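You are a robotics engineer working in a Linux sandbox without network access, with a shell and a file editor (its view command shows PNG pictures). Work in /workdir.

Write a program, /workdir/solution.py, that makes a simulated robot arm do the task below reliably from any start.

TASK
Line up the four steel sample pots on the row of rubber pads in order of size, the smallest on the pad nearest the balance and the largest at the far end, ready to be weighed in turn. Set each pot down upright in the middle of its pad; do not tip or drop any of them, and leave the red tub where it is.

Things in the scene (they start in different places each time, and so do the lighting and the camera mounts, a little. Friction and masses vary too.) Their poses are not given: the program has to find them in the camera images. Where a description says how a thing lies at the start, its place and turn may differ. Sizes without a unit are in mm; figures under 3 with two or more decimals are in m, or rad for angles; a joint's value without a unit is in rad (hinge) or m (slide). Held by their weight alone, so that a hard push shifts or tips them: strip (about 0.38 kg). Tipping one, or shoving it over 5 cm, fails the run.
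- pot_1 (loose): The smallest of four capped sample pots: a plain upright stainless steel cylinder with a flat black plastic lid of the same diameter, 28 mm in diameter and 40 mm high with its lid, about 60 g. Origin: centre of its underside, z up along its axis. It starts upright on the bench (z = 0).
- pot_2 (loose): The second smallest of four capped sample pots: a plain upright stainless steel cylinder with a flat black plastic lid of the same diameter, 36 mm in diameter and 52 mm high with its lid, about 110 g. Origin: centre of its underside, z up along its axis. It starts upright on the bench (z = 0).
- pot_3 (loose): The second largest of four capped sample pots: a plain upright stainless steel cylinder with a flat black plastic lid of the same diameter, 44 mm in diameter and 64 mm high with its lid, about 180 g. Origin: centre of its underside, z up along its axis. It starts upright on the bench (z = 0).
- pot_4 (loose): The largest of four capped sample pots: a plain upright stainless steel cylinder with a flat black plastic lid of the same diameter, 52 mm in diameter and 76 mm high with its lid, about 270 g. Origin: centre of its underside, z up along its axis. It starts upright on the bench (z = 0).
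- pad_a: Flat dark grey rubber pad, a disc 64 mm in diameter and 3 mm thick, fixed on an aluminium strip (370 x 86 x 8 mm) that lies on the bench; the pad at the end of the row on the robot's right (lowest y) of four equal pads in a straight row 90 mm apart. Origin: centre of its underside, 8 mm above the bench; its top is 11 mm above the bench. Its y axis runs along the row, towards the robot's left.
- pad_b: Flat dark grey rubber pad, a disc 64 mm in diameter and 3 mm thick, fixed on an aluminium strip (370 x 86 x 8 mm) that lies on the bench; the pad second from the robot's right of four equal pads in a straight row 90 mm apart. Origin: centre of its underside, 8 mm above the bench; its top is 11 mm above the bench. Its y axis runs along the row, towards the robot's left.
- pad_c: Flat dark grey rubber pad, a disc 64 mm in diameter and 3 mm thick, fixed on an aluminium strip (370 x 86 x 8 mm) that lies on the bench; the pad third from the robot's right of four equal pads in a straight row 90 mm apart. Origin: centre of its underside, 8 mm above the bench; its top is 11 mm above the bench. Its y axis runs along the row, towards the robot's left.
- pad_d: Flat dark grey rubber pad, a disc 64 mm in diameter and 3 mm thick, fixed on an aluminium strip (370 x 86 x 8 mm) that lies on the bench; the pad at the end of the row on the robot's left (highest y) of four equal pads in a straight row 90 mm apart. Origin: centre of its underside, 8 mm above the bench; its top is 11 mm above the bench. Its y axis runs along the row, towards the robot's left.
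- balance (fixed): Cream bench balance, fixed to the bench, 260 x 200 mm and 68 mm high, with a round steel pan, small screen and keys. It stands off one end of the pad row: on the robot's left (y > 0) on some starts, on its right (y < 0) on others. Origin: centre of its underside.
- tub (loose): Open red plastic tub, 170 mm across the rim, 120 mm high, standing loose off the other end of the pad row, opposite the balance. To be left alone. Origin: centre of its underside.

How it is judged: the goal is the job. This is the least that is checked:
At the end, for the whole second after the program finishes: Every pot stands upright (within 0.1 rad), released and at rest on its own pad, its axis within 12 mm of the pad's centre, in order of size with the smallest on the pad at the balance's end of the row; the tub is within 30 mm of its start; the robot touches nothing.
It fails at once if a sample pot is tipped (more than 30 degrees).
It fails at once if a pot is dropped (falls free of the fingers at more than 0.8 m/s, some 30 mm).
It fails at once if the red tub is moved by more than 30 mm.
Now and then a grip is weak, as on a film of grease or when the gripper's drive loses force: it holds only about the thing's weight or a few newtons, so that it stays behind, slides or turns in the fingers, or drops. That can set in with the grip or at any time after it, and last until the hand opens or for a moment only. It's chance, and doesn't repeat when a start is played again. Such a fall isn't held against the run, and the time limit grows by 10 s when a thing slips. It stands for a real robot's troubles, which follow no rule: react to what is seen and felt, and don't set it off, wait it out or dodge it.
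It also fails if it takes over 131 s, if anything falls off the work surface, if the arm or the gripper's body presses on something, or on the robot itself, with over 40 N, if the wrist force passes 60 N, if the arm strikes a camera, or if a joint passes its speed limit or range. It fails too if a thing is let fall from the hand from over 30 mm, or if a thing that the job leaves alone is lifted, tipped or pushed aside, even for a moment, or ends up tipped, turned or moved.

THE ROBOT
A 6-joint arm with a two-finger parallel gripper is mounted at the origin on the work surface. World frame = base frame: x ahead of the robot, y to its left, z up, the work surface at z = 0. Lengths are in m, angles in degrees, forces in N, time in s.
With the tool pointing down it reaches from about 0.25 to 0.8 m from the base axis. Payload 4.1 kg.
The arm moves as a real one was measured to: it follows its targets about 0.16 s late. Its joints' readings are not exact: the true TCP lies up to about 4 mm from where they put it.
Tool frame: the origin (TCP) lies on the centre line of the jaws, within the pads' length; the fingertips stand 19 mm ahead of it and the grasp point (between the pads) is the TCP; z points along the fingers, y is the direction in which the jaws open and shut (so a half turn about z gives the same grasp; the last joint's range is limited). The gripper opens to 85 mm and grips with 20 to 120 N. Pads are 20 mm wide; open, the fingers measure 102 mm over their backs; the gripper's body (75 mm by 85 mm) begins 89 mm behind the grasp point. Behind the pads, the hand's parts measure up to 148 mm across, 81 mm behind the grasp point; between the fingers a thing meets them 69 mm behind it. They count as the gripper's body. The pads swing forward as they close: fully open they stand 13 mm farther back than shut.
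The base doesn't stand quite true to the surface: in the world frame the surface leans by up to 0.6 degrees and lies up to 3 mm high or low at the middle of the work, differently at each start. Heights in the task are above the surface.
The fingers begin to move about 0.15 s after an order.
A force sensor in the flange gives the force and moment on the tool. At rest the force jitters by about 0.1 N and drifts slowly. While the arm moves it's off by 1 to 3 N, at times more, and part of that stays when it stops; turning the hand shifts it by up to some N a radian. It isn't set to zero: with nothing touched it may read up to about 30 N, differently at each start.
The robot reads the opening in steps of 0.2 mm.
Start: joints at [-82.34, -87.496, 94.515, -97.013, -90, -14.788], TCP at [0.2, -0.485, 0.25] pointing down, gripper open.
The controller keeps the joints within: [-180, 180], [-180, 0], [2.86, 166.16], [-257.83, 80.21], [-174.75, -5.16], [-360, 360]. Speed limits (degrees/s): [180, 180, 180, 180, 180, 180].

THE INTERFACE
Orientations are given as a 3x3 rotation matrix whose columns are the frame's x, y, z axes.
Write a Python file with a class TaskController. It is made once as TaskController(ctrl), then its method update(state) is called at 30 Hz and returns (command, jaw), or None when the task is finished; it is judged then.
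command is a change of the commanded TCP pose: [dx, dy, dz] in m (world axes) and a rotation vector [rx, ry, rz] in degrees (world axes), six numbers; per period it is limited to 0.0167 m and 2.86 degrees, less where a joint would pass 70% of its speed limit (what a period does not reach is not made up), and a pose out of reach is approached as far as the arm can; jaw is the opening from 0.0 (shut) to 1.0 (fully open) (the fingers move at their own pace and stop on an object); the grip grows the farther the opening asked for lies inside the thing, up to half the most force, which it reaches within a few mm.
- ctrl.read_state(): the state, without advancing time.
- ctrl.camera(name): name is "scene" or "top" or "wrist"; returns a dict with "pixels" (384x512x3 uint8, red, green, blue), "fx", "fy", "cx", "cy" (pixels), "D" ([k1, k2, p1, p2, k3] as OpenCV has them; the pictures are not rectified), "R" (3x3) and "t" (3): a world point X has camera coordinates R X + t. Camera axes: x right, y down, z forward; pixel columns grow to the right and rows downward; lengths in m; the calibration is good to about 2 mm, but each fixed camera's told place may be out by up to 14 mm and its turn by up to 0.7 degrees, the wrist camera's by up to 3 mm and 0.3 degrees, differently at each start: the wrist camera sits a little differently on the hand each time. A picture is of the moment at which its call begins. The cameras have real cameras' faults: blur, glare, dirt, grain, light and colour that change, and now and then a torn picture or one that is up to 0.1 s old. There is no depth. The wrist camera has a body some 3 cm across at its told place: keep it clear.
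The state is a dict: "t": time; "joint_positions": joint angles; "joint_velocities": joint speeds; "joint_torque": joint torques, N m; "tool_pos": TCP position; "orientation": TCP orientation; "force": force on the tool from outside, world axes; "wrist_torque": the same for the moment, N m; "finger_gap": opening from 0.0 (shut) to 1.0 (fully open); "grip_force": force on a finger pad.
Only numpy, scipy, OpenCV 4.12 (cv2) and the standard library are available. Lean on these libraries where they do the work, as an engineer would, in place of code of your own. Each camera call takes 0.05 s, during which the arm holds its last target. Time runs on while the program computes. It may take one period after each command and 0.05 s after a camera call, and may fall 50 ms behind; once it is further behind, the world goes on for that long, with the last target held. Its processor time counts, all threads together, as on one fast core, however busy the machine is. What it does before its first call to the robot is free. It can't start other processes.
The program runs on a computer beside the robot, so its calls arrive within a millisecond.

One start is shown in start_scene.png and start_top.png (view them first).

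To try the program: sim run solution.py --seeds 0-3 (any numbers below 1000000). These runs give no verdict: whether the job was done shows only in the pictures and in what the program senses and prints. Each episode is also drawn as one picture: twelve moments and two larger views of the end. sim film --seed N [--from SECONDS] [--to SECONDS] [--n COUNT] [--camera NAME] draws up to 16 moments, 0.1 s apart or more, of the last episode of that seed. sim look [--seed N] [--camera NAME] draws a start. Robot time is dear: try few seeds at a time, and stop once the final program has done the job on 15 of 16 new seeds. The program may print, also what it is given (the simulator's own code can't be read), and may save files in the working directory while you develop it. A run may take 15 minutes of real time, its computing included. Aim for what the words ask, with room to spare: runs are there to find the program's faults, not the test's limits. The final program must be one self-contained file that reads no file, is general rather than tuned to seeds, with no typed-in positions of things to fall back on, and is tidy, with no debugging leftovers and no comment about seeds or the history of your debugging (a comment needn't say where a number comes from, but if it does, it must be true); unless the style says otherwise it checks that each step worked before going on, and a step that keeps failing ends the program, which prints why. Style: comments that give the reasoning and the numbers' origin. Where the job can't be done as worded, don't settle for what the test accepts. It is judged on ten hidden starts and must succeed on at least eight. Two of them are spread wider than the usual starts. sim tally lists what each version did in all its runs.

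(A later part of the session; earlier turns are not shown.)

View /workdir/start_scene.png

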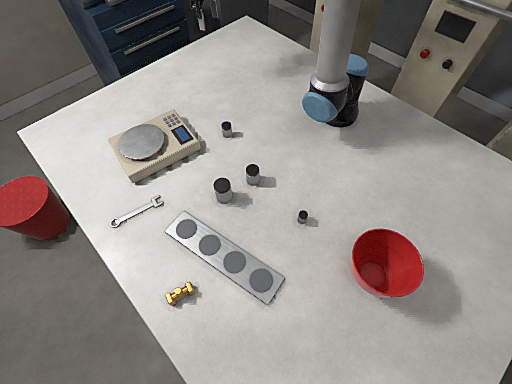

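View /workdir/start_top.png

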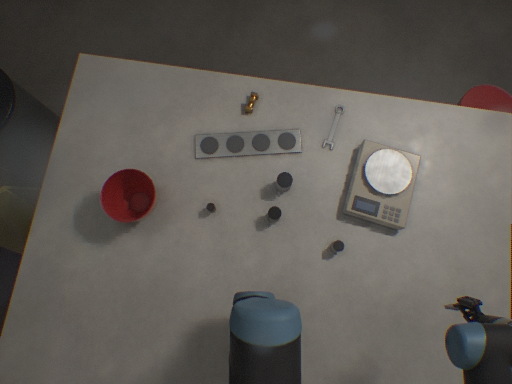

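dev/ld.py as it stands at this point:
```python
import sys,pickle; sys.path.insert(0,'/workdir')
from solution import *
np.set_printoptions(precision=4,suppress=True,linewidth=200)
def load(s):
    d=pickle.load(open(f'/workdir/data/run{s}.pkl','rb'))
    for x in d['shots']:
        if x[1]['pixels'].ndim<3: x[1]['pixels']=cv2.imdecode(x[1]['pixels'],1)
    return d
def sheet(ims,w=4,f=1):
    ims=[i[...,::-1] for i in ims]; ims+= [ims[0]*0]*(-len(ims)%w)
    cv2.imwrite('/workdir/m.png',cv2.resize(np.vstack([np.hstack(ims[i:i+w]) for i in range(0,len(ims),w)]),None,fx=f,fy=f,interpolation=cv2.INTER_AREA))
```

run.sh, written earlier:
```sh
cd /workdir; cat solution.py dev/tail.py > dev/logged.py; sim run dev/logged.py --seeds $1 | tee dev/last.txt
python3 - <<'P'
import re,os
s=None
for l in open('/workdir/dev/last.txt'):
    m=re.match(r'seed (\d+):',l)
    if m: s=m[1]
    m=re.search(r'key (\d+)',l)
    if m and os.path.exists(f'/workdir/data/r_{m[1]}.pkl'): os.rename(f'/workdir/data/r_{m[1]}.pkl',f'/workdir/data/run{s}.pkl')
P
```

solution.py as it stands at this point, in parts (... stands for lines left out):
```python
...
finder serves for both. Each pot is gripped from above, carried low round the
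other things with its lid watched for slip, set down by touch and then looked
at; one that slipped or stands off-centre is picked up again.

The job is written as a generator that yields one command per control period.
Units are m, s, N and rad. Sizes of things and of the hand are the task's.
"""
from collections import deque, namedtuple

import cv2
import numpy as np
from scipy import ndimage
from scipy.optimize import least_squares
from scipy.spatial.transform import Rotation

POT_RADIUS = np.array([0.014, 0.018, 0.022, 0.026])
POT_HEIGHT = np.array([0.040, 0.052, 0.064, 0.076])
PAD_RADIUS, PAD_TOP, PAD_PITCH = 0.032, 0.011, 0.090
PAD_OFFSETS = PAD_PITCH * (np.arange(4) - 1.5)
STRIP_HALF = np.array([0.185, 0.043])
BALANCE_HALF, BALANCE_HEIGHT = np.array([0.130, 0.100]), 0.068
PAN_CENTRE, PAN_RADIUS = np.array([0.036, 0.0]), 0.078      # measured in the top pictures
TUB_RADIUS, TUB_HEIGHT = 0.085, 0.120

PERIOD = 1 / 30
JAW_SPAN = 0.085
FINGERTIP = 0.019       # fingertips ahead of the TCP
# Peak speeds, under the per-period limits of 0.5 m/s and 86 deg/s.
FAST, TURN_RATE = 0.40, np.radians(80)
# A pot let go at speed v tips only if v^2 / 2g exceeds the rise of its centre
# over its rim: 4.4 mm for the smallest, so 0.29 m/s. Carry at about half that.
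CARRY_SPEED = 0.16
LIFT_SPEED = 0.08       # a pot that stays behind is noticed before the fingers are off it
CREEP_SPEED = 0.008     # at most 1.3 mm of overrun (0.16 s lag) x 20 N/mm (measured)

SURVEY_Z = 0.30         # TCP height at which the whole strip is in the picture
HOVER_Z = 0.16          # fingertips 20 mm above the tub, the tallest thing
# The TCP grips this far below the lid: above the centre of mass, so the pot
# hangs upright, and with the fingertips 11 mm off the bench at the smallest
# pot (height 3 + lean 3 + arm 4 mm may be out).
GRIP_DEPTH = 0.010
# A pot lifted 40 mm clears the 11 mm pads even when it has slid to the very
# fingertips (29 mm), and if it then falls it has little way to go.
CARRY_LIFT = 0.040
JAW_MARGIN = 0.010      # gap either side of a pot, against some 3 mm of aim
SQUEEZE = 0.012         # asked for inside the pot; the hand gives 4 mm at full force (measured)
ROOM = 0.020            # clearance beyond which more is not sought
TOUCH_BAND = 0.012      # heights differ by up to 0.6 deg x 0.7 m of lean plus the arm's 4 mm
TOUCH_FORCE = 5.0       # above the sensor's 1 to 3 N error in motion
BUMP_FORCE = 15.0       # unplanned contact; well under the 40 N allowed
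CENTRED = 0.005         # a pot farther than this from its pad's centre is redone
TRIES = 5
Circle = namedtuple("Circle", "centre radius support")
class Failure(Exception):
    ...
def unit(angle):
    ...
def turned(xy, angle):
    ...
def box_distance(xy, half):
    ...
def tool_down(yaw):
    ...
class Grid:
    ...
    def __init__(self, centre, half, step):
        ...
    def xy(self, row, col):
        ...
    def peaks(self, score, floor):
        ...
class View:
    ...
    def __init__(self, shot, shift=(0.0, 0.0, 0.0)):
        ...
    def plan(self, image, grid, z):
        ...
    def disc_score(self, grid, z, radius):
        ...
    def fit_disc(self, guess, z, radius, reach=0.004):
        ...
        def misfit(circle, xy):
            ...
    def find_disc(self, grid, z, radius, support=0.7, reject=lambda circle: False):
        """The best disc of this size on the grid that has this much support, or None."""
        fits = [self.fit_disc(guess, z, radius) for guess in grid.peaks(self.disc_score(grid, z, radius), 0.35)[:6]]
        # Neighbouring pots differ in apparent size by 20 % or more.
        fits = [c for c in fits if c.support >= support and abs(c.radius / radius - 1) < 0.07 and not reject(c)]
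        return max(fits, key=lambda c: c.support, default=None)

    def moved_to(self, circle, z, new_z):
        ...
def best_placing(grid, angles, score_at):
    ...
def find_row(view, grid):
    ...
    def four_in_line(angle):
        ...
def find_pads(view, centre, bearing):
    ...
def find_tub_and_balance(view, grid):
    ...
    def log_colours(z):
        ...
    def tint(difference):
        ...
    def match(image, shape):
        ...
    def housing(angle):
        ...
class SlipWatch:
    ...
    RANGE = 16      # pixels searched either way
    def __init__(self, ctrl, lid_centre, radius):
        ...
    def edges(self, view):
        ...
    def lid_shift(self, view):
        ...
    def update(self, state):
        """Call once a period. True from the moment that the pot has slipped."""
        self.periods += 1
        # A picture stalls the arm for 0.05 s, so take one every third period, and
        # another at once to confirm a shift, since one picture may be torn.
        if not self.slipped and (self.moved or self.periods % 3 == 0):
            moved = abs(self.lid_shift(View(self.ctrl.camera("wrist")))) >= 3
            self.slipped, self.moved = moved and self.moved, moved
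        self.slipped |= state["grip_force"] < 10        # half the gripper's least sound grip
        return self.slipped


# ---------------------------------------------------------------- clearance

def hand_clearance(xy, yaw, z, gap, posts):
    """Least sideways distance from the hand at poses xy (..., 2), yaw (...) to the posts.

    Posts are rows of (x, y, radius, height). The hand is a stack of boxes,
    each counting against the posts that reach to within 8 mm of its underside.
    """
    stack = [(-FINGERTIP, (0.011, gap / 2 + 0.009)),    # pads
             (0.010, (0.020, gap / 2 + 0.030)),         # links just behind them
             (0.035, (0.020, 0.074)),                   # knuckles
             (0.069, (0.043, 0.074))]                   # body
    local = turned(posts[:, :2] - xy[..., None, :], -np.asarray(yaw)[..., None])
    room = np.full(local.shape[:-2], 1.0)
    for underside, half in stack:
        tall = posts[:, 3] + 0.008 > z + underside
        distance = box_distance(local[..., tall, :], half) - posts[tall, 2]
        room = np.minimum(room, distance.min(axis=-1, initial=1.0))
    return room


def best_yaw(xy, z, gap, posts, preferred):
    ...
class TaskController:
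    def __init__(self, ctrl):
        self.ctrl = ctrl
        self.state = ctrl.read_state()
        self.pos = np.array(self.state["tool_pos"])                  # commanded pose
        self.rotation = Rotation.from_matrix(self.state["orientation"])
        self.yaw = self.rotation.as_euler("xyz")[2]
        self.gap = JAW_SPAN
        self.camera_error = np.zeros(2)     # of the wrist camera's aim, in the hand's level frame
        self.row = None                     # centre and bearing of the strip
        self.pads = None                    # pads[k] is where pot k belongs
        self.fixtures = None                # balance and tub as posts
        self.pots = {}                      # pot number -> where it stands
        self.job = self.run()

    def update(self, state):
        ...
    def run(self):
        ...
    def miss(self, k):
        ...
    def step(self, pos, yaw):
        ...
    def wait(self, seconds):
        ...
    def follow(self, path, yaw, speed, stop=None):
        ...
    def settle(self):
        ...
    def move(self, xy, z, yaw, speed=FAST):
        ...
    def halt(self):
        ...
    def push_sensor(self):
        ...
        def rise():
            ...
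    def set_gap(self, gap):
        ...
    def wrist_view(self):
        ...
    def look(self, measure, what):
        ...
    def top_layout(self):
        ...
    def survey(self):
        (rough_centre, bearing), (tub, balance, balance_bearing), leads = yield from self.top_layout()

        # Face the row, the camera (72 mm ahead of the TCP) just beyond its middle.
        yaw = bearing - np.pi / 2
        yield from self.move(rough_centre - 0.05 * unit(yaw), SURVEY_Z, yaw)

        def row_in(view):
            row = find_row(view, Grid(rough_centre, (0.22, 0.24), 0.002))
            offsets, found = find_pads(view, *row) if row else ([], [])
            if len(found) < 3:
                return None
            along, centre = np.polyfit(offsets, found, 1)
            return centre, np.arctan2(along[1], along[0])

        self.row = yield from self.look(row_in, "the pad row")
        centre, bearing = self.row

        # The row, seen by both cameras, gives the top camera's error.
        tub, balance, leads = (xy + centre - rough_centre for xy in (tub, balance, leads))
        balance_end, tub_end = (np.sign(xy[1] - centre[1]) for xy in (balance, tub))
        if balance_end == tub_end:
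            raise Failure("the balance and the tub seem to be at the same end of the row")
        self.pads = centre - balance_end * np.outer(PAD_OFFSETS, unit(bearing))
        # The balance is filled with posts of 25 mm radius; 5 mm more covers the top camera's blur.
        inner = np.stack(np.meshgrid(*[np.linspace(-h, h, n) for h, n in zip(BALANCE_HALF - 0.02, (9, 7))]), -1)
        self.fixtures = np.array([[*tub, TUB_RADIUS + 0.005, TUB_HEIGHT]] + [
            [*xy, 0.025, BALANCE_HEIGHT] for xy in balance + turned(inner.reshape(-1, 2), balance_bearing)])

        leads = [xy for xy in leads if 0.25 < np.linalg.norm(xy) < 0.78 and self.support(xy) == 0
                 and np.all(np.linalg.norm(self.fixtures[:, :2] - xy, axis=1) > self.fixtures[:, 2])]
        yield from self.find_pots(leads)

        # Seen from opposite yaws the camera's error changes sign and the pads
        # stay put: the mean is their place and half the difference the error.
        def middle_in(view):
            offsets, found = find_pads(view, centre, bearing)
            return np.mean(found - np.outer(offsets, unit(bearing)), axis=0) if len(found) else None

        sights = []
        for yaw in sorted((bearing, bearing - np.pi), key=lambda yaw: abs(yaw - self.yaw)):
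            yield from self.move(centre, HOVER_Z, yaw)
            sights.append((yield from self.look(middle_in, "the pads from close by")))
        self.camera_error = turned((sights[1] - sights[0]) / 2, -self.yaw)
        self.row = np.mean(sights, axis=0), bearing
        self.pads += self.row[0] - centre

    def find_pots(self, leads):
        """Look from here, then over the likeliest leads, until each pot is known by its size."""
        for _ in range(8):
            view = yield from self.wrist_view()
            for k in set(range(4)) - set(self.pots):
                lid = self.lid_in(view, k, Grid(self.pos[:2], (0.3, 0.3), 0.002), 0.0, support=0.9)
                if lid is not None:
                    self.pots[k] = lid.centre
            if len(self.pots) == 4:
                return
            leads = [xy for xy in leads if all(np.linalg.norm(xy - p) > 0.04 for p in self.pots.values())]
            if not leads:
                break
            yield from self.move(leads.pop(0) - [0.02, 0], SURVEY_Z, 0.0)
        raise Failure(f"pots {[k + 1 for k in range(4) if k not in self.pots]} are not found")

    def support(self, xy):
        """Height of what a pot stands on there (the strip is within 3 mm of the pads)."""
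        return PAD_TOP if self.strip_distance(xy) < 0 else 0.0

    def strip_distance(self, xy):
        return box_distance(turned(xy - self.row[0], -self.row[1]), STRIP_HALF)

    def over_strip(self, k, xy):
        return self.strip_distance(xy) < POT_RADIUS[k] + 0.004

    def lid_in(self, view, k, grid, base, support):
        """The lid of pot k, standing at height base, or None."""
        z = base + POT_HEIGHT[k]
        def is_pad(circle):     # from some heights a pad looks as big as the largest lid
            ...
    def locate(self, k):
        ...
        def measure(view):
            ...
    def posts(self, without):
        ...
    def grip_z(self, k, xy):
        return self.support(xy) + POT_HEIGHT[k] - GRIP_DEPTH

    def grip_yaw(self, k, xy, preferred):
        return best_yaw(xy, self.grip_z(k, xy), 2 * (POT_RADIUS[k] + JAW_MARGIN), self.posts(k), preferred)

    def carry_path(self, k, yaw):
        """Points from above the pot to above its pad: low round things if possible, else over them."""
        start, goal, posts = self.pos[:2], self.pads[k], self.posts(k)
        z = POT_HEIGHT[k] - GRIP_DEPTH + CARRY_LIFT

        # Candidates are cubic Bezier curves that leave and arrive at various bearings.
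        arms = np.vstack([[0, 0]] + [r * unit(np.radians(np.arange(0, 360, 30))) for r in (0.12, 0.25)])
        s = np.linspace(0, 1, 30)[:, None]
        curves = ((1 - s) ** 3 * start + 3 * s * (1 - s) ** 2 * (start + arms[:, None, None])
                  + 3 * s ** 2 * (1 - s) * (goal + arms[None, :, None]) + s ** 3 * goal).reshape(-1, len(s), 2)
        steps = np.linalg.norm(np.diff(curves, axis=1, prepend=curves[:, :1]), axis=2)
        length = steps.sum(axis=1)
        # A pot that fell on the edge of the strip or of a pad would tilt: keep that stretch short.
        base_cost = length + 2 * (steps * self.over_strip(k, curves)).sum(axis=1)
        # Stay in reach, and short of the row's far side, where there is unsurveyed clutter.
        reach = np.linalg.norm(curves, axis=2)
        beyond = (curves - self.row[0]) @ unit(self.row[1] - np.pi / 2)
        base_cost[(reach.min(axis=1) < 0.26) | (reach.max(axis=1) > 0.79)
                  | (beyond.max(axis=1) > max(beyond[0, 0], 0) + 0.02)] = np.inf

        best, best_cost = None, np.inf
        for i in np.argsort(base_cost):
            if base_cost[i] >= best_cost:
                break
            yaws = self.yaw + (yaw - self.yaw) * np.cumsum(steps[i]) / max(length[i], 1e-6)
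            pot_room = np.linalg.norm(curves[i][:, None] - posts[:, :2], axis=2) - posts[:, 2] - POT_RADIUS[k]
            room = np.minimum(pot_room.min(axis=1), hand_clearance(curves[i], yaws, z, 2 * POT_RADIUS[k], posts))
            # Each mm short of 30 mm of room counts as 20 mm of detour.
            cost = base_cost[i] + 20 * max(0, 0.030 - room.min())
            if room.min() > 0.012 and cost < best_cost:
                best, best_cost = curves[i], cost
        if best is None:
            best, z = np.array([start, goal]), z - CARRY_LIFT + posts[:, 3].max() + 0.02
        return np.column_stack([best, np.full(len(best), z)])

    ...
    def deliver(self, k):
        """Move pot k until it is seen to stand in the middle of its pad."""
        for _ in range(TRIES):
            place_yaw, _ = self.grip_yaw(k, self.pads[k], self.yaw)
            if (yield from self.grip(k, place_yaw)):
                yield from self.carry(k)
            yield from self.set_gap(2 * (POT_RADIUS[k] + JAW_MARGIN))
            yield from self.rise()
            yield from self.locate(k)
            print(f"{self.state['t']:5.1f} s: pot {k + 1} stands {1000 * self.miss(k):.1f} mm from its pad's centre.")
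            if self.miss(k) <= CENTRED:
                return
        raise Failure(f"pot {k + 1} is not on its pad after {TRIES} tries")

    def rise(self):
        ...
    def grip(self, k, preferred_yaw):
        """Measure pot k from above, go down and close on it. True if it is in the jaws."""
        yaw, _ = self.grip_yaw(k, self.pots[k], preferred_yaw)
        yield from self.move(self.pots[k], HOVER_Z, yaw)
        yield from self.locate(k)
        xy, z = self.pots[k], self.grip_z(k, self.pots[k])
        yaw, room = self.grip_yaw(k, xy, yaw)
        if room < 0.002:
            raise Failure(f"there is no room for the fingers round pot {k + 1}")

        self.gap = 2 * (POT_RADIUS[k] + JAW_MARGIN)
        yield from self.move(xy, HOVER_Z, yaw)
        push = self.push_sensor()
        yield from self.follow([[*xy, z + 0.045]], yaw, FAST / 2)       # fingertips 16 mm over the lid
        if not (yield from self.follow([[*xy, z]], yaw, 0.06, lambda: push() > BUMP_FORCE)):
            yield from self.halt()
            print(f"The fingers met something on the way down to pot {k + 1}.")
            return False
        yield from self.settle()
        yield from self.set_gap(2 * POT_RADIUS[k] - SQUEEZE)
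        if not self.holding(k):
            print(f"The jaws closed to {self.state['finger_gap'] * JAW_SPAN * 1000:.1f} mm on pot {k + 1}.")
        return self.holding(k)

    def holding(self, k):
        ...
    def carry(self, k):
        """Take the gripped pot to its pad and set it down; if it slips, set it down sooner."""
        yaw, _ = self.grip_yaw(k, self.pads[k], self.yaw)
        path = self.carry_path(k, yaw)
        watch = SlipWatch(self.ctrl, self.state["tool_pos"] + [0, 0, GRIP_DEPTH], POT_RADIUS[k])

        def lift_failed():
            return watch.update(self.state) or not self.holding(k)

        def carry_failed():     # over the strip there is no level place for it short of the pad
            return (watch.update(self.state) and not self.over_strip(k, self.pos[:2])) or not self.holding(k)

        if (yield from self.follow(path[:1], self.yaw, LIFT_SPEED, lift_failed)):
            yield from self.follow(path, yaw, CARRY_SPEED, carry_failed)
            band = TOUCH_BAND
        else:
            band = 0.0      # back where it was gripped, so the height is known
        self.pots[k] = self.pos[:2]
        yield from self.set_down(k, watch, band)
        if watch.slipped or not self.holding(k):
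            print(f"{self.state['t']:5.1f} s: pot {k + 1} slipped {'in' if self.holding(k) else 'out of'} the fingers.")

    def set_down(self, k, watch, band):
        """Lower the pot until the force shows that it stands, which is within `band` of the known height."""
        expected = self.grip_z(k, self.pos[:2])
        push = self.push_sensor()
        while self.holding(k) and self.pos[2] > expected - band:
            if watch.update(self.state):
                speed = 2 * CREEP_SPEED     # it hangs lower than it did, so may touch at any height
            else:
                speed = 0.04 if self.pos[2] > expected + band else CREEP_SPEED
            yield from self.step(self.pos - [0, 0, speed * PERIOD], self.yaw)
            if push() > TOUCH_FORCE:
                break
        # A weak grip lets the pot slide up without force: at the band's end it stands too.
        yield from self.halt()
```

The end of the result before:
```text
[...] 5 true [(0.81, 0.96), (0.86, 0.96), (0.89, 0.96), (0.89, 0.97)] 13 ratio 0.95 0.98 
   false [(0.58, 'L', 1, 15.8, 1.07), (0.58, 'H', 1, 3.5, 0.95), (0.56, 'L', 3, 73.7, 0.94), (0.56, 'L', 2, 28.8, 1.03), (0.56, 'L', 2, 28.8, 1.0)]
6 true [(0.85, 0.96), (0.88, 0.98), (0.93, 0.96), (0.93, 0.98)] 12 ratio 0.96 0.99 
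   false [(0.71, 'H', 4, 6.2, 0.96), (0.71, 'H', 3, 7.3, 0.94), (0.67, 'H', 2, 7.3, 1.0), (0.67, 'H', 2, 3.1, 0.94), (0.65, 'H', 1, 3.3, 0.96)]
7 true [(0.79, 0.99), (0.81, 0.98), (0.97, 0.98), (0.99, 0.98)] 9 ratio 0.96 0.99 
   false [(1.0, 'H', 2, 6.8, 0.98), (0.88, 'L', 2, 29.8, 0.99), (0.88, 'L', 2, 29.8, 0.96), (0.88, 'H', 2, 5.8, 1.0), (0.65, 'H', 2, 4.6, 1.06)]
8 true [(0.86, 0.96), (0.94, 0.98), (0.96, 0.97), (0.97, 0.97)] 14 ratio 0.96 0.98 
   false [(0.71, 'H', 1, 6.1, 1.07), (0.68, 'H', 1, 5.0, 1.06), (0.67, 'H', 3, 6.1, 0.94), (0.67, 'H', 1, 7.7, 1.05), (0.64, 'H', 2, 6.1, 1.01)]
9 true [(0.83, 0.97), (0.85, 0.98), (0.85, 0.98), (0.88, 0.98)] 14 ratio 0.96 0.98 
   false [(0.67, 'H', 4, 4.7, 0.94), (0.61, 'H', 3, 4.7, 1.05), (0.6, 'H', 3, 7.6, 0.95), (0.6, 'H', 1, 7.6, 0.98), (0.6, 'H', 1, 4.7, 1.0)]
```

```bash
cd /workdir; sed -i 's|abs(c.radius / radius - 1) < 0.07|abs(c.radius / radius - 1) < 0.09|; s|by 20 % or more|by 19 % or more|' solution.py; bash dev/run.sh 10-17 | grep -v "drawn\|stands [01]\.[0-9] mm"
```

```text
seed 10: ran (79.35 s, 1.0 s of it while the program computed)
  peaks (forces smoothed over 0.04 s; joint_speed as a share of its limit): {'wrist_N': 16.8, 'joint_speed': 0.57}
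  printed:
     19.8 s: pot 4 slipped in the fingers.
     21.4 s: pot 4 stands 107.7 mm from its pad's centre.
    Done at 77.8 s; the pots are 0.7, 0.8, 1.1, 1.1 mm from their pads' centres.
    key 18743 camerr [-2.6  1.8]
seed 11: ran (66.27 s, 1.0 s of it while the program computed)
  peaks (forces smoothed over 0.04 s; joint_speed as a share of its limit): {'wrist_N': 13.87, 'joint_speed': 0.46}
  printed:
    Done at 64.7 s; the pots are 0.4, 0.9, 0.8, 0.7 mm from their pads' centres.
    key 20372 camerr [-2.5 -2.5]
seed 12: ran (72.93 s, 1.02 s of it while the program computed)
  peaks (forces smoothed over 0.04 s; joint_speed as a share of its limit): {'wrist_N': 14.7, 'joint_speed': 0.56}
  printed:
    Done at 71.4 s; the pots are 0.9, 0.9, 1.0, 1.1 mm from their pads' centres.
    key 38628 camerr [-2.1  0.5]
seed 13: ran (70.78 s, 1.06 s of it while the program computed)
  peaks (forces smoothed over 0.04 s; joint_speed as a share of its limit): {'wrist_N': 18.56, 'joint_speed': 0.44}
  printed:
    Done at 69.3 s; the pots are 0.5, 0.8, 0.6, 0.9 mm from their pads' centres.
    key 57107 camerr [-0.8 -2.4]
seed 14: ran (71.12 s, 1.05 s of it while the program computed)
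  peaks (forces smoothed over 0.04 s; joint_speed as a share of its limit): {'wrist_N': 20.23, 'joint_speed': 0.44}
  printed:
    Done at 69.6 s; the pots are 0.7, 0.6, 0.7, 1.1 mm from their pads' centres.
    key 27890 camerr [-2.9 -0.6]
seed 15: ran (74.28 s, 1.01 s of it while the program computed)
  peaks (forces smoothed over 0.04 s; joint_speed as a share of its limit): {'wrist_N': 15.82, 'joint_speed': 0.44}
  printed:
     44.1 s: pot 2 slipped in the fingers.
     45.8 s: pot 2 stands 176.6 mm from its pad's centre.
    Done at 72.8 s; the pots are 1.3, 0.9, 1.2, 1.5 mm from their pads' centres.
    key 49830 camerr [-2.   2.7]
seed 16: ran (70.24 s, 0.97 s of it while the program computed)
  peaks (forces smoothed over 0.04 s; joint_speed as a share of its limit): {'wrist_N': 18.11, 'joint_speed': 0.44}
  printed:
    Done at 68.7 s; the pots are 0.7, 0.4, 0.4, 0.6 mm from their pads' centres.
    key 8681 camerr [-4.5 -0.1]
seed 17: ran (87.88 s, 1.07 s of it while the program computed)
  peaks (forces smoothed over 0.04 s; joint_speed as a share of its limit): {'wrist_N': 17.01, 'joint_speed': 0.44}
  printed:
     15.8 s: pot 3 slipped in the fingers.
     17.5 s: pot 3 stands 345.9 mm from its pad's centre.
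     47.1 s: pot 1 slipped in the fingers.
     48.8 s: pot 1 stands 240.5 mm from its pad's centre.
     56.2 s: pot 1 slipped in the fingers.
     57.9 s: pot 1 stands 196.5 mm from its pad's centre.
    Done at 86.3 s; the pots are 0.6, 0.8, 1.0, 0.8 mm from their pads' centres.
    key 57595 camerr [-0.7 -0.2]
8 run
```

```bash
cd /workdir; cat > dev/t7.py <<'E'
from ld import *
import sys
ims=[]
for seed in map(int,sys.argv[1:]):
    d=load(seed); out={}
    for n,c,st,w in [s for s in d['shots'] if s[3]=='wrist_view'][-6:]:
        k=np.linalg.norm(d['pads']-st['tool_pos'][:2],axis=1).argmin()
        yaw=Rotation.from_matrix(st['orientation']).as_euler('xyz')[2]
        v=View(c,[*-turned(d['err'],yaw),0])
        lid=v.fit_disc(d['pots'][k],.011+POT_HEIGHT[k],POT_RADIUS[k]); pad=v.fit_disc(d['pads'][k],.011,.032)
        out[k]=f'{np.linalg.norm(lid.centre-pad.centre)*1e3:.1f}mm(s{pad.support:.1f})'
    # touch heights and slip phases
    td=[];prev=[];ph=[]
    for i,(st,p,g,n) in enumerate(d['log']):
        if 'halt' in n and 'set_down' in n:
            k=int(round((g+.012-.028)/.008)); onpad=np.linalg.norm(p[:2]-d['pads'][k])<.002
            td.append(f"{(p[2]-(POT_HEIGHT[k]-.01+(.011 if onpad else 0)))*1e3:+.1f}{'' if onpad else '*'}")
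    print(seed,[out.get(k) for k in range(4)],'touch',td)
    ims.append([s for s in d['shots'] if s[3]=='wrist_view'][-2][1]['pixels'])
sheet(ims,4)
E
python3 dev/t7.py 10 11 12 13 14 15 16 17
cat > dev/t8.py <<'E'
from ld import *
import sys
d=load(int(sys.argv[1])); a,b=map(float,sys.argv[2:4])
for st,p,g,n in d['log'][::int(sys.argv[4])]:
    if a<st['t']<b: print(round(st['t'],2),st['tool_pos'],round(p[2],4),round(st['finger_gap']*85,1),round(st['grip_force'],1),st['force'].round(1),n[2:4])
E
python3 dev/t8.py 17 52 56.4 3;python3 dev/t8.py 15 42.5 44.3 3; python3 dev/t8.py 10 18 20 3
```

View /workdir/m.png

```text
10 ['0.3mm(s1.0)', '0.5mm(s0.8)', '1.3mm(s0.7)', '1.3mm(s0.6)'] touch ['+2.4*', '+0.5', '-1.2', '+1.1', '+0.6']
11 ['2.0mm(s0.9)', '0.6mm(s0.8)', '0.3mm(s0.7)', '0.7mm(s0.6)'] touch ['+2.1', '+1.1', '+1.6', '+1.2']
12 ['1.6mm(s1.0)', '1.1mm(s0.8)', '1.5mm(s0.7)', '1.9mm(s0.6)'] touch ['+2.3', '+1.9', '+1.6', '+4.1']
13 ['1.2mm(s1.0)', '1.1mm(s0.8)', '0.5mm(s0.7)', '0.8mm(s0.6)'] touch ['+0.1', '-0.2', '-0.5', '+0.2']
14 ['1.1mm(s0.9)', '1.0mm(s0.7)', '1.2mm(s0.6)', '1.4mm(s0.6)'] touch ['+3.3', '+1.2', '+3.7', '+1.3']
15 ['0.9mm(s1.0)', '0.9mm(s0.8)', '1.5mm(s0.7)', '2.3mm(s0.6)'] touch ['+4.9', '+2.6', '+0.2*', '+0.4', '+2.0']
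16 ['0.3mm(s1.0)', '0.6mm(s0.8)', '0.6mm(s0.7)', '1.0mm(s0.6)'] touch ['+0.5', '-0.1', '-0.0', '+1.9']
17 ['1.1mm(s1.0)', '1.1mm(s0.8)', '0.9mm(s0.7)', '1.0mm(s0.6)'] touch ['+0.2*', '+3.3', '+3.3', '+0.0*', '+6.1*', '+1.6', '-0.9']
52.12 [0.4588 0.1021 0.0305] 0.0301 24.2 59.9 [10.9  2.1  4.3] ['carry', 'follow']
52.27 [0.4586 0.1021 0.0305] 0.0323 24.2 59.3 [12.1  2.4 -1.5] ['carry', 'follow']
52.42 [0.4583 0.1021 0.0327] 0.0388 24.2 59.1 [11.4  1.9 -4.6] ['carry', 'follow']
52.58 [0.4583 0.1021 0.0386] 0.0462 24.2 59.1 [11.4  1.9 -4.3] ['carry', 'follow']
52.73 [0.4584 0.1021 0.0459] 0.0538 24.2 59.1 [11.6  1.3 -4.6] ['carry', 'follow']
52.88 [0.4584 0.1021 0.0533] 0.0613 24.2 59.1 [11.2  2.  -4.3] ['carry', 'follow']
53.02 [0.4584 0.1021 0.0608] 0.0677 24.2 59.1 [12.   1.7 -4.3] ['carry', 'follow']
53.17 [0.4584 0.1021 0.0668] 0.0699 24.2 59.1 [11.7  2.2 -3.6] ['carry', 'follow']
53.33 [0.4584 0.1021 0.0694] 0.07 24.2 59.1 [11.8  1.7 -4.3] ['carry', 'follow']
53.48 [0.4597 0.1026 0.0699] 0.07 24.2 59.1 [11.3  2.  -4.1] ['carry', 'follow']
53.62 [0.4671 0.1052 0.07  ] 0.07 24.2 59.1 [10.3  1.7 -3.9] ['carry', 'follow']
53.77 [0.4801 0.1097 0.0701] 0.07 27.0 12.1 [10.9  1.9 -3.4] ['carry', 'follow']
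53.92 [0.4944 0.1147 0.07  ] 0.0689 23.4 65.8 [11.5  1.9 -3.5] ['carry', 'set_down']
54.02 [0.4985 0.1162 0.0693] 0.0673 23.4 65.8 [11.3  1.9 -3.4] ['carry', 'set_down']
54.12 [0.4997 0.1167 0.0679] 0.0657 23.4 65.8 [10.9  1.7 -3.2] ['carry', 'set_down']
54.23 [0.5001 0.1168 0.0664] 0.0641 23.4 65.8 [11.   2.2 -3.2] ['carry', 'set_down']
54.33 [0.5002 0.1169 0.0648] 0.0625 23.4 65.8 [11.5  1.9 -4.1] ['carry', 'set_down']
54.42 [0.5002 0.1169 0.0633] 0.0609 23.4 65.8 [11.8  2.  -3.8] ['carry', 'set_down']
54.52 [0.5002 0.1169 0.0617] 0.0593 23.4 65.8 [11.5  1.6 -3.8] ['carry', 'set_down']
54.62 [0.5002 0.1169 0.0601] 0.0577 23.4 65.8 [11.9  1.8 -3.9] ['carry', 'set_down']
54.73 [0.5002 0.1169 0.0585] 0.0561 23.4 65.8 [11.5  1.8 -3.6] ['carry', 'set_down']
54.83 [0.5002 0.1169 0.0569] 0.0545 23.4 65.8 [11.6  1.5 -3.3] ['carry', 'set_down']
54.92 [0.5002 0.1169 0.0553] 0.0529 23.4 65.8 [11.8  1.2 -4.1] ['carry', 'set_down']
55.02 [0.5002 0.1169 0.0537] 0.0513 23.4 65.8 [11.5  1.3 -3.6] ['carry', 'set_down']
55.12 [0.5002 0.1169 0.0521] 0.0497 23.4 65.8 [11.6  1.7 -3.5] ['carry', 'set_down']
55.23 [0.5002 0.1169 0.0505] 0.0481 23.4 65.8 [11.6  1.9 -3.7] ['carry', 'set_down']
55.33 [0.5002 0.1169 0.0489] 0.0465 23.4 65.8 [11.3  1.5 -3.8] ['carry', 'set_down']
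55.42 [0.5002 0.1169 0.0473] 0.0449 23.4 65.8 [11.4  1.6 -3.6] ['carry', 'set_down']
55.52 [0.5002 0.1169 0.0457] 0.0433 23.4 65.8 [11.2  1.3 -3.7] ['carry', 'set_down']
55.62 [0.5002 0.1169 0.0441] 0.0417 23.4 65.8 [11.3  1.9 -3.5] ['carry', 'set_down']
55.73 [0.5002 0.1169 0.0425] 0.0401 23.4 65.8 [11.2  1.9 -3.8] ['carry', 'set_down']
55.83 [0.5002 0.1169 0.0409] 0.0385 23.4 65.8 [11.3  1.6 -3.5] ['carry', 'set_down']
55.92 [0.5002 0.1169 0.0393] 0.0369 23.4 65.8 [11.4  1.6 -3.8] ['carry', 'set_down']
56.02 [0.5002 0.1169 0.0377] 0.0353 23.4 65.8 [11.7  1.9 -3.5] ['carry', 'set_down']
56.12 [0.5002 0.1169 0.0361] 0.0337 23.4 67.1 [8.8 1.3 9.3] ['carry', 'set_down']
56.23 [0.5009 0.1169 0.0361] 0.0361 23.4 67.2 [10.1  1.2  8.5] ['set_gap', 'wait']
56.33 [0.5006 0.1169 0.0362] 0.0361 24.9 43.0 [11.2  1.4 -3.2] ['set_gap', 'wait']
42.58 [0.4743 0.1896 0.0788] 0.0704 55.9 0.0 [-1.2 -1.7  4.2] ['grip', 'follow']
42.67 [0.4743 0.1896 0.0731] 0.0645 55.9 0.0 [-1.4 -1.9  4.4] ['grip', 'follow']
42.77 [0.4743 0.1896 0.0673] 0.0586 55.9 0.0 [-1.4 -2.2  4.3] ['grip', 'follow']
42.88 [0.4743 0.1896 0.0615] 0.0528 55.9 0.0 [-1.2 -2.5  3.9] ['grip', 'follow']
42.98 [0.4743 0.1896 0.0556] 0.0469 55.9 0.0 [-0.9 -2.3  4.2] ['grip', 'follow']
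43.08 [0.4743 0.1896 0.0499] 0.0428 55.9 0.0 [-1.2 -2.2  4.6] ['grip', 'follow']
43.17 [0.4743 0.1896 0.0453] 0.042 55.9 0.0 [-0.8 -2.3  4.4] ['grip', 'follow']
43.27 [0.4742 0.1896 0.043 ] 0.042 55.9 0.0 [-1.7 -2.2  4.6] ['grip', 'settle']
43.38 [0.4742 0.1896 0.0423] 0.042 55.9 0.0 [-1.5 -2.6  4.6] ['grip', 'settle']
43.48 [0.4742 0.1896 0.0421] 0.042 55.9 0.0 [-1.7 -2.3  4.7] ['grip', 'set_gap']
43.58 [0.4743 0.1896 0.042 ] 0.042 54.6 0.0 [-1.5 -2.6  4.6] ['grip', 'set_gap']
43.67 [0.4743 0.1896 0.042 ] 0.042 40.2 0.0 [-1.4 -2.3  4.6] ['grip', 'set_gap']
43.77 [0.4748 0.1897 0.0426] 0.042 32.0 60.0 [-1.5 -2.5 12.8] ['grip', 'set_gap']
43.88 [0.4748 0.1897 0.0426] 0.042 32.0 60.0 [-1.6 -2.5 12.7] ['grip', 'set_gap']
44.02 [0.4743 0.1896 0.0421] 0.0424 35.7 2.6 [-1.5 -2.1  4. ] ['carry', 'follow']
44.17 [0.4743 0.1896 0.0422] 0.0422 35.7 2.6 [-0.9 -2.1  4.6] ['set_gap', 'wait']
44.27 [0.4743 0.1896 0.0422] 0.0422 35.5 3.0 [-1.3 -1.9  4.3] ['set_gap', 'wait']
18.13 [ 0.4803 -0.1029  0.0696] 0.0773 50.7 13.2 [ 3.3 14.7  6.5] ['carry', 'follow']
18.28 [ 0.4804 -0.1029  0.076 ] 0.0848 50.7 11.3 [ 3.5 14.7  7. ] ['carry', 'follow']
18.48 [ 0.4804 -0.103   0.0849] 0.0862 50.2 14.0 [ 2.4 14.7  6.9] ['carry', 'set_down']
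18.58 [ 0.4805 -0.103   0.0859] 0.0846 50.1 14.1 [ 2.8 14.6  7.8] ['carry', 'set_down']
18.68 [ 0.4805 -0.103   0.0852] 0.083 50.2 14.7 [ 2.5 14.5  9.3] ['carry', 'set_down']
18.78 [ 0.4805 -0.103   0.0838] 0.0814 50.2 15.8 [ 2.1 14.6  9.6] ['carry', 'set_down']
18.88 [ 0.4805 -0.103   0.0823] 0.0798 50.2 16.8 [ 2.5 15.2 10.2] ['carry', 'set_down']
18.98 [ 0.4805 -0.103   0.0807] 0.0782 50.2 17.9 [ 2.3 14.6 10.4] ['carry', 'set_down']
19.08 [ 0.4805 -0.103   0.0791] 0.0766 50.6 13.8 [ 2.7 15.  10.3] ['carry', 'set_down']
19.18 [ 0.4805 -0.103   0.0775] 0.075 50.6 14.5 [ 2.7 14.6 10. ] ['carry', 'set_down']
19.28 [ 0.4805 -0.103   0.0759] 0.0734 50.6 14.2 [ 2.6 15.  10.6] ['carry', 'set_down']
19.38 [ 0.4805 -0.103   0.0743] 0.0718 50.7 14.0 [ 3.1 14.6 10.3] ['carry', 'set_down']
19.48 [ 0.4805 -0.103   0.0727] 0.0702 50.7 14.0 [ 3.  14.5 10.6] ['carry', 'set_down']
19.58 [ 0.4804 -0.103   0.0711] 0.0686 50.7 14.0 [ 2.9 14.7 10.1] ['carry', 'set_down']
19.68 [ 0.4804 -0.103   0.0694] 0.067 50.7 14.0 [ 2.6 15.1 10.2] ['carry', 'set_down']
19.78 [ 0.4804 -0.103   0.0678] 0.0684 50.9 14.0 [ 2.1 14.8 10.2] ['carry', 'set_down']
19.88 [ 0.4802 -0.1029  0.0675] 0.0684 50.9 13.7 [ 2.3 14.5  7.8] ['set_gap', 'wait']
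19.98 [ 0.4804 -0.1029  0.068 ] 0.0684 56.8 0.0 [ 2.7 14.3  8.8] ['set_gap', 'wait']
```

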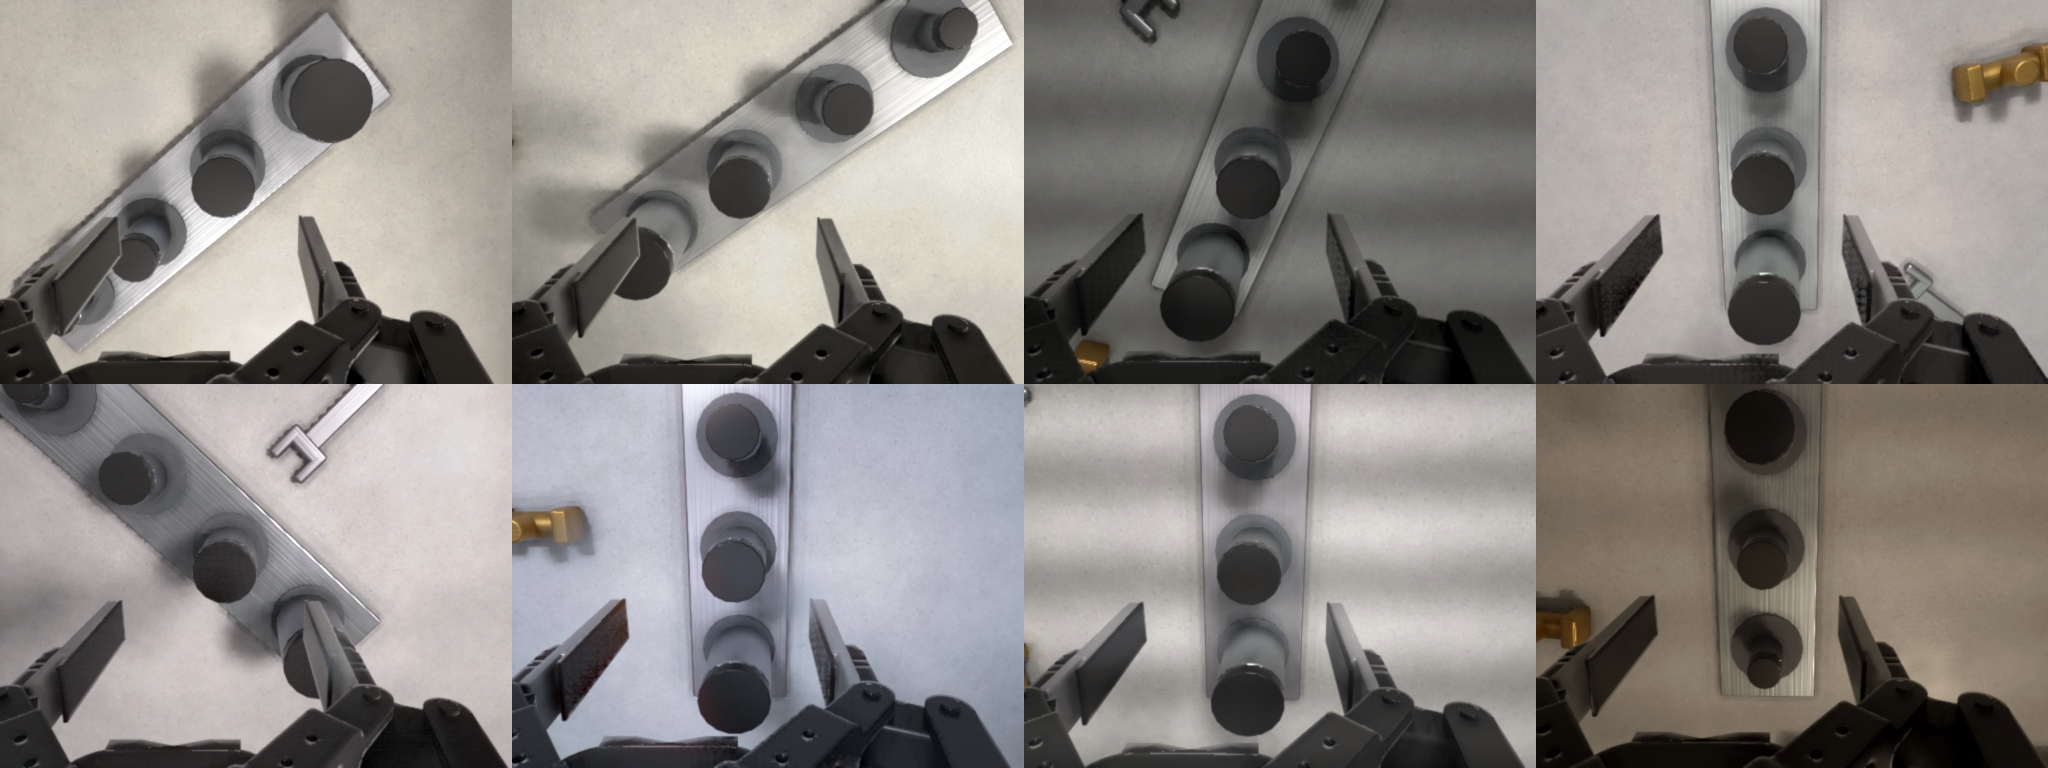

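```bash
cd /workdir; python3 - <<'E'
s=open('solution.py').read()
def rep(a,b):
    global s
    assert s.count(a)==1,a
    s=s.replace(a,b)
def between(a,b,new):
    global s
    i=s.index(a); j=s.index(b,i) if b else len(s); s=s[:i]+new+s[j:]
rep('state["grip_force"] < 10        # half the gripper\'s least sound grip','state["grip_force"] < 30        # half of the 60 N that a sound grip gives')
rep("Carry at about half that.","Carry at no more than about half that.")
rep("at most 1.3 mm of overrun (0.16 s lag) x 20 N/mm (measured)","1.3 mm of overrun at most (0.16 s lag), at a measured 10 to 20 N/mm")
rep("by 19 % or more","by about 20 % or more")
rep("""# A pot lifted 40 mm clears the 11 mm pads even when it has slid to the very
# fingertips (29 mm), and if it then falls it has little way to go.""","""# A pot lifted 40 mm stays above the 11 mm pads until it has slid to the very
# fingertips (29 mm), and if it then falls it has little way to go.""")
rep("(0.069, (0.043, 0.074))]                   # body","(0.089, (0.043, 0.074))]                   # body")
rep("        self.camera_error = np.zeros(2) ","        self.depth = GRIP_DEPTH             # of the TCP below the lid, for the present grip\n        self.camera_error = np.zeros(2) ")
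rep("POT_HEIGHT[k] - GRIP_DEPTH\n\n","POT_HEIGHT[k] - self.depth\n\n")
rep("[0, 0, GRIP_DEPTH]","[0, 0, self.depth]")
between("        leads = [xy for xy in leads if 0.25","        yield from self.find_pots",'''        # Leads lie on the open bench, within reach at the survey height.
        leads = [xy for xy in leads if xy[0] > 0.26 and np.linalg.norm(xy) < 0.76 and self.support(xy) == 0
                 and pot_clearance(xy, 0, self.fixtures) > 0]
''')
between("    def find_pots(","    def support(",'''    def find_pots(self, leads):
        """Look from here, then over the likeliest leads, until each pot is known by its size."""
        def note(view, reach, support):
            for k in set(range(4)) - set(self.pots):
                lid = self.lid_in(view, k, Grid(self.pos[:2], (reach, reach), 0.002), 0.0, support)
                if lid is not None and unexplained(lid.centre):
                    self.pots[k] = lid.centre

        def unexplained(xy):
            return all(np.linalg.norm(xy - pot) > 0.03 for pot in self.pots.values())

        # In saved pictures false circles had up to 0.8 support from high up, where
        # several pots show at once, and up to 0.6 from close by.
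        note((yield from self.wrist_view()), 0.3, 0.9)
        for z, reach, support, count in ((SURVEY_Z, 0.3, 0.9, 4), (HOVER_Z, 0.12, 0.75, 10)):
            for xy in islice(filter(unexplained, leads), count):
                if len(self.pots) == 4:
                    return
                yield from self.move(xy - [0.02, 0], z, 0.0)
                note((yield from self.wrist_view()), reach, support)
        if len(self.pots) < 4:
            raise Failure(f"pots {[k + 1 for k in range(4) if k not in self.pots]} are not found")

''')
rep("from collections import deque, namedtuple\n","from collections import deque, namedtuple\nfrom itertools import islice\n")
rep("def hand_clearance(",'''def pot_clearance(xy, radius, posts):
    """Least distance from discs at xy (..., 2) to the posts, which are rows of (x, y, radius, height)."""
    return (np.linalg.norm(posts[:, :2] - xy[..., None, :], axis=-1) - posts[:, 2]).min(axis=-1) - radius


def hand_clearance(''')
rep('''    Posts are rows of (x, y, radius, height). The hand is a stack of boxes,
    each counting against the posts that reach to within 8 mm of its underside.''','''    The hand is a stack of boxes (underside above the TCP, half sizes), each
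    counting against the posts that reach to within 8 mm of its underside.''')
rep("self.grip_z(k, xy), 2 * (POT_RADIUS[k] + JAW_MARGIN), self.posts(k), preferred)\n",'''self.grip_z(k, xy), OPEN_GAP[k], self.posts(k), preferred)

    def can_stand(self, k, xy):
        """There is bare bench for pot k here, and room to open the hand."""
        posts = self.posts(k)
        return (not self.over_strip(k, xy) and pot_clearance(xy, POT_RADIUS[k], posts) > 0.005
                and hand_clearance(xy, self.yaw, self.grip_z(k, xy), OPEN_GAP[k], posts) > 0.005)
''')
s=s.replace("2 * (POT_RADIUS[k] + JAW_MARGIN)","OPEN_GAP[k]")
rep("JAW_MARGIN = 0.010      # gap either side of a pot, against some 3 mm of aim","OPEN_GAP = 2 * POT_RADIUS + 0.020       # 10 mm either side, against some 3 mm of aim")
rep("z = POT_HEIGHT[k] - GRIP_DEPTH + CARRY_LIFT","z = POT_HEIGHT[k] - self.depth + CARRY_LIFT")
rep("s = np.linspace(0, 1, 30)","s = np.linspace(0, 1, 40)")
between("            yaws = self.yaw + (yaw - self.yaw)","        return np.column_stack([best",'''            along = np.cumsum(steps[i])
            yaws = np.interp(along, [0, length[i]], [self.yaw, yaw])
            room = np.minimum(pot_clearance(curves[i], POT_RADIUS[k], posts),
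                              hand_clearance(curves[i], yaws, z, 2 * POT_RADIUS[k], posts))
            # Seek 30 mm of room (10 mm less for 0.1 m counts as 0.3 m of detour) and
            # insist on 12 mm, except in the first and last 20 mm, where there is no choice.
            cost = base_cost[i] + 300 * steps[i] @ np.maximum(0, 0.030 - room)
            under_way = (along > 0.02) & (along < length[i] - 0.02)
            if cost < best_cost and np.all(room[under_way] > 0.012):
                best, best_cost = curves[i], cost
        if best is None:
            best, z = np.array([start, goal]), z - CARRY_LIFT + posts[:, 3].max() + 0.02
''')
between("        xy, z = self.pots[k], self.grip_z","        self.gap = OPEN_GAP[k]",'''        xy = self.pots[k]
        # A grip 10 mm shallower raises the hand's body clear of the tub's rim.
        for self.depth in (GRIP_DEPTH, 0.0):
            yaw, room = self.grip_yaw(k, xy, yaw)
            if room > 0.003:
                break
        else:
            raise Failure(f"there is no room for the fingers round pot {k + 1}")
        z = self.grip_z(k, xy)

''')
rep("        for _ in range(TRIES):\n            place_yaw","        for _ in range(TRIES):\n            place_yaw")
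rep("            yield from self.rise()\n","            yield from self.rise()\n            self.depth = GRIP_DEPTH\n")
rep("# fingertips 16 mm over the lid","# fingertips still 16 mm or more over the lid")
between("        def carry_failed():","        if (yield from self.follow(path[:1]",'''        def carry_failed():     # a slipping pot is carried on until there is a place for it
            return (watch.update(self.state) and self.can_stand(k, self.pos[:2])) or not self.holding(k)

''')
between("            if push() > TOUCH_FORCE:",None,'''            if push() > TOUCH_FORCE:
                yield from self.halt()
                return
        # In a weak grip the pot slides up without force, so at the band's end it stands too.
        # If it has left the fingers, stop before they come down on it.
        if not self.holding(k):
            yield from self.halt()
''')
open('solution.py','w').write(s)
E
cat > dev/t9.py <<'E'
from ld import *
import time
# planner on synthetic tight layouts
rng=np.random.default_rng(0); high=0;n=0;tm=[];rooms=[];L=[];nor=0;sh=0
for it in range(150):
    T=TaskController.__new__(TaskController); T.depth=GRIP_DEPTH
    c=np.array([rng.uniform(.55,.68),rng.uniform(-.15,.15)]); b=np.pi/2+rng.uniform(-.7,.7); side=rng.choice([-1,1])
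    T.row=c,b; T.pads=c-side*np.outer(PAD_OFFSETS,unit(b))
    inner=np.stack(np.meshgrid(*[np.linspace(-h,h,m) for h,m in zip(BALANCE_HALF-.02,(9,7))]),-1).reshape(-1,2)
    T.fixtures=np.array([[rng.uniform(.42,.6),-side*rng.uniform(.36,.5),.09,.12]]+[[*p,.025,.068] for p in np.array([rng.uniform(.4,.56),side*rng.uniform(.38,.48)])+turned(inner,rng.uniform(-.5,.5))])
    if T.strip_distance(T.fixtures[:,:2]).__sub__(T.fixtures[:,2]).min()<.01 or np.linalg.norm(T.pads,axis=1).max()>.78: continue
    T.pots={}
    for k in range(4):
        while True:
            p=np.array([rng.uniform(.29,.6),rng.uniform(-.36,.36)])
            if T.strip_distance(p)>POT_RADIUS[k]+.012 and pot_clearance(p,POT_RADIUS[k],T.posts(k))>.015 and (p-c)@unit(b-np.pi/2)<0: break
        T.pots[k]=p
    w=[0,1,2,3]; T.yaw=0
    while w:
        T.depth=GRIP_DEPTH
        k=max(w,key=lambda k:(round(T.grip_yaw(k,T.pots[k],0)[1],3),k)); w.remove(k)
        py,_=T.grip_yaw(k,T.pads[k],T.yaw)
        for T.depth in (GRIP_DEPTH,0.):
            T.yaw,room=T.grip_yaw(k,T.pots[k],py)
            if room>.003: break
        else: nor+=1
        sh+=T.depth==0
        T.pos=np.r_[T.pots[k],0]; y,pr=T.grip_yaw(k,T.pads[k],T.yaw); t=time.process_time(); P=T.carry_path(k,y); tm.append(time.process_time()-t)
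        n+=1; high+=len(P)==2; rooms.append((room,pr)); L.append(np.linalg.norm(np.diff(P,axis=0),axis=1).sum()); T.pots[k]=T.pads[k]; T.yaw=y
print(n,'high',high,'no room',nor,'shallow',sh,'time',max(tm),'rooms',np.min(rooms,0),'len',np.mean(L),max(L))
E
python3 dev/t9.py; python3 -m pyflakes solution.py 2>&1 | head; awk 'length>120' solution.py
```

```text
576 high 0 no room 0 shallow 4 time 0.09417913600000016 rooms [0.0078 0.019 ] len 0.3186361607476119 0.766876069781933
```

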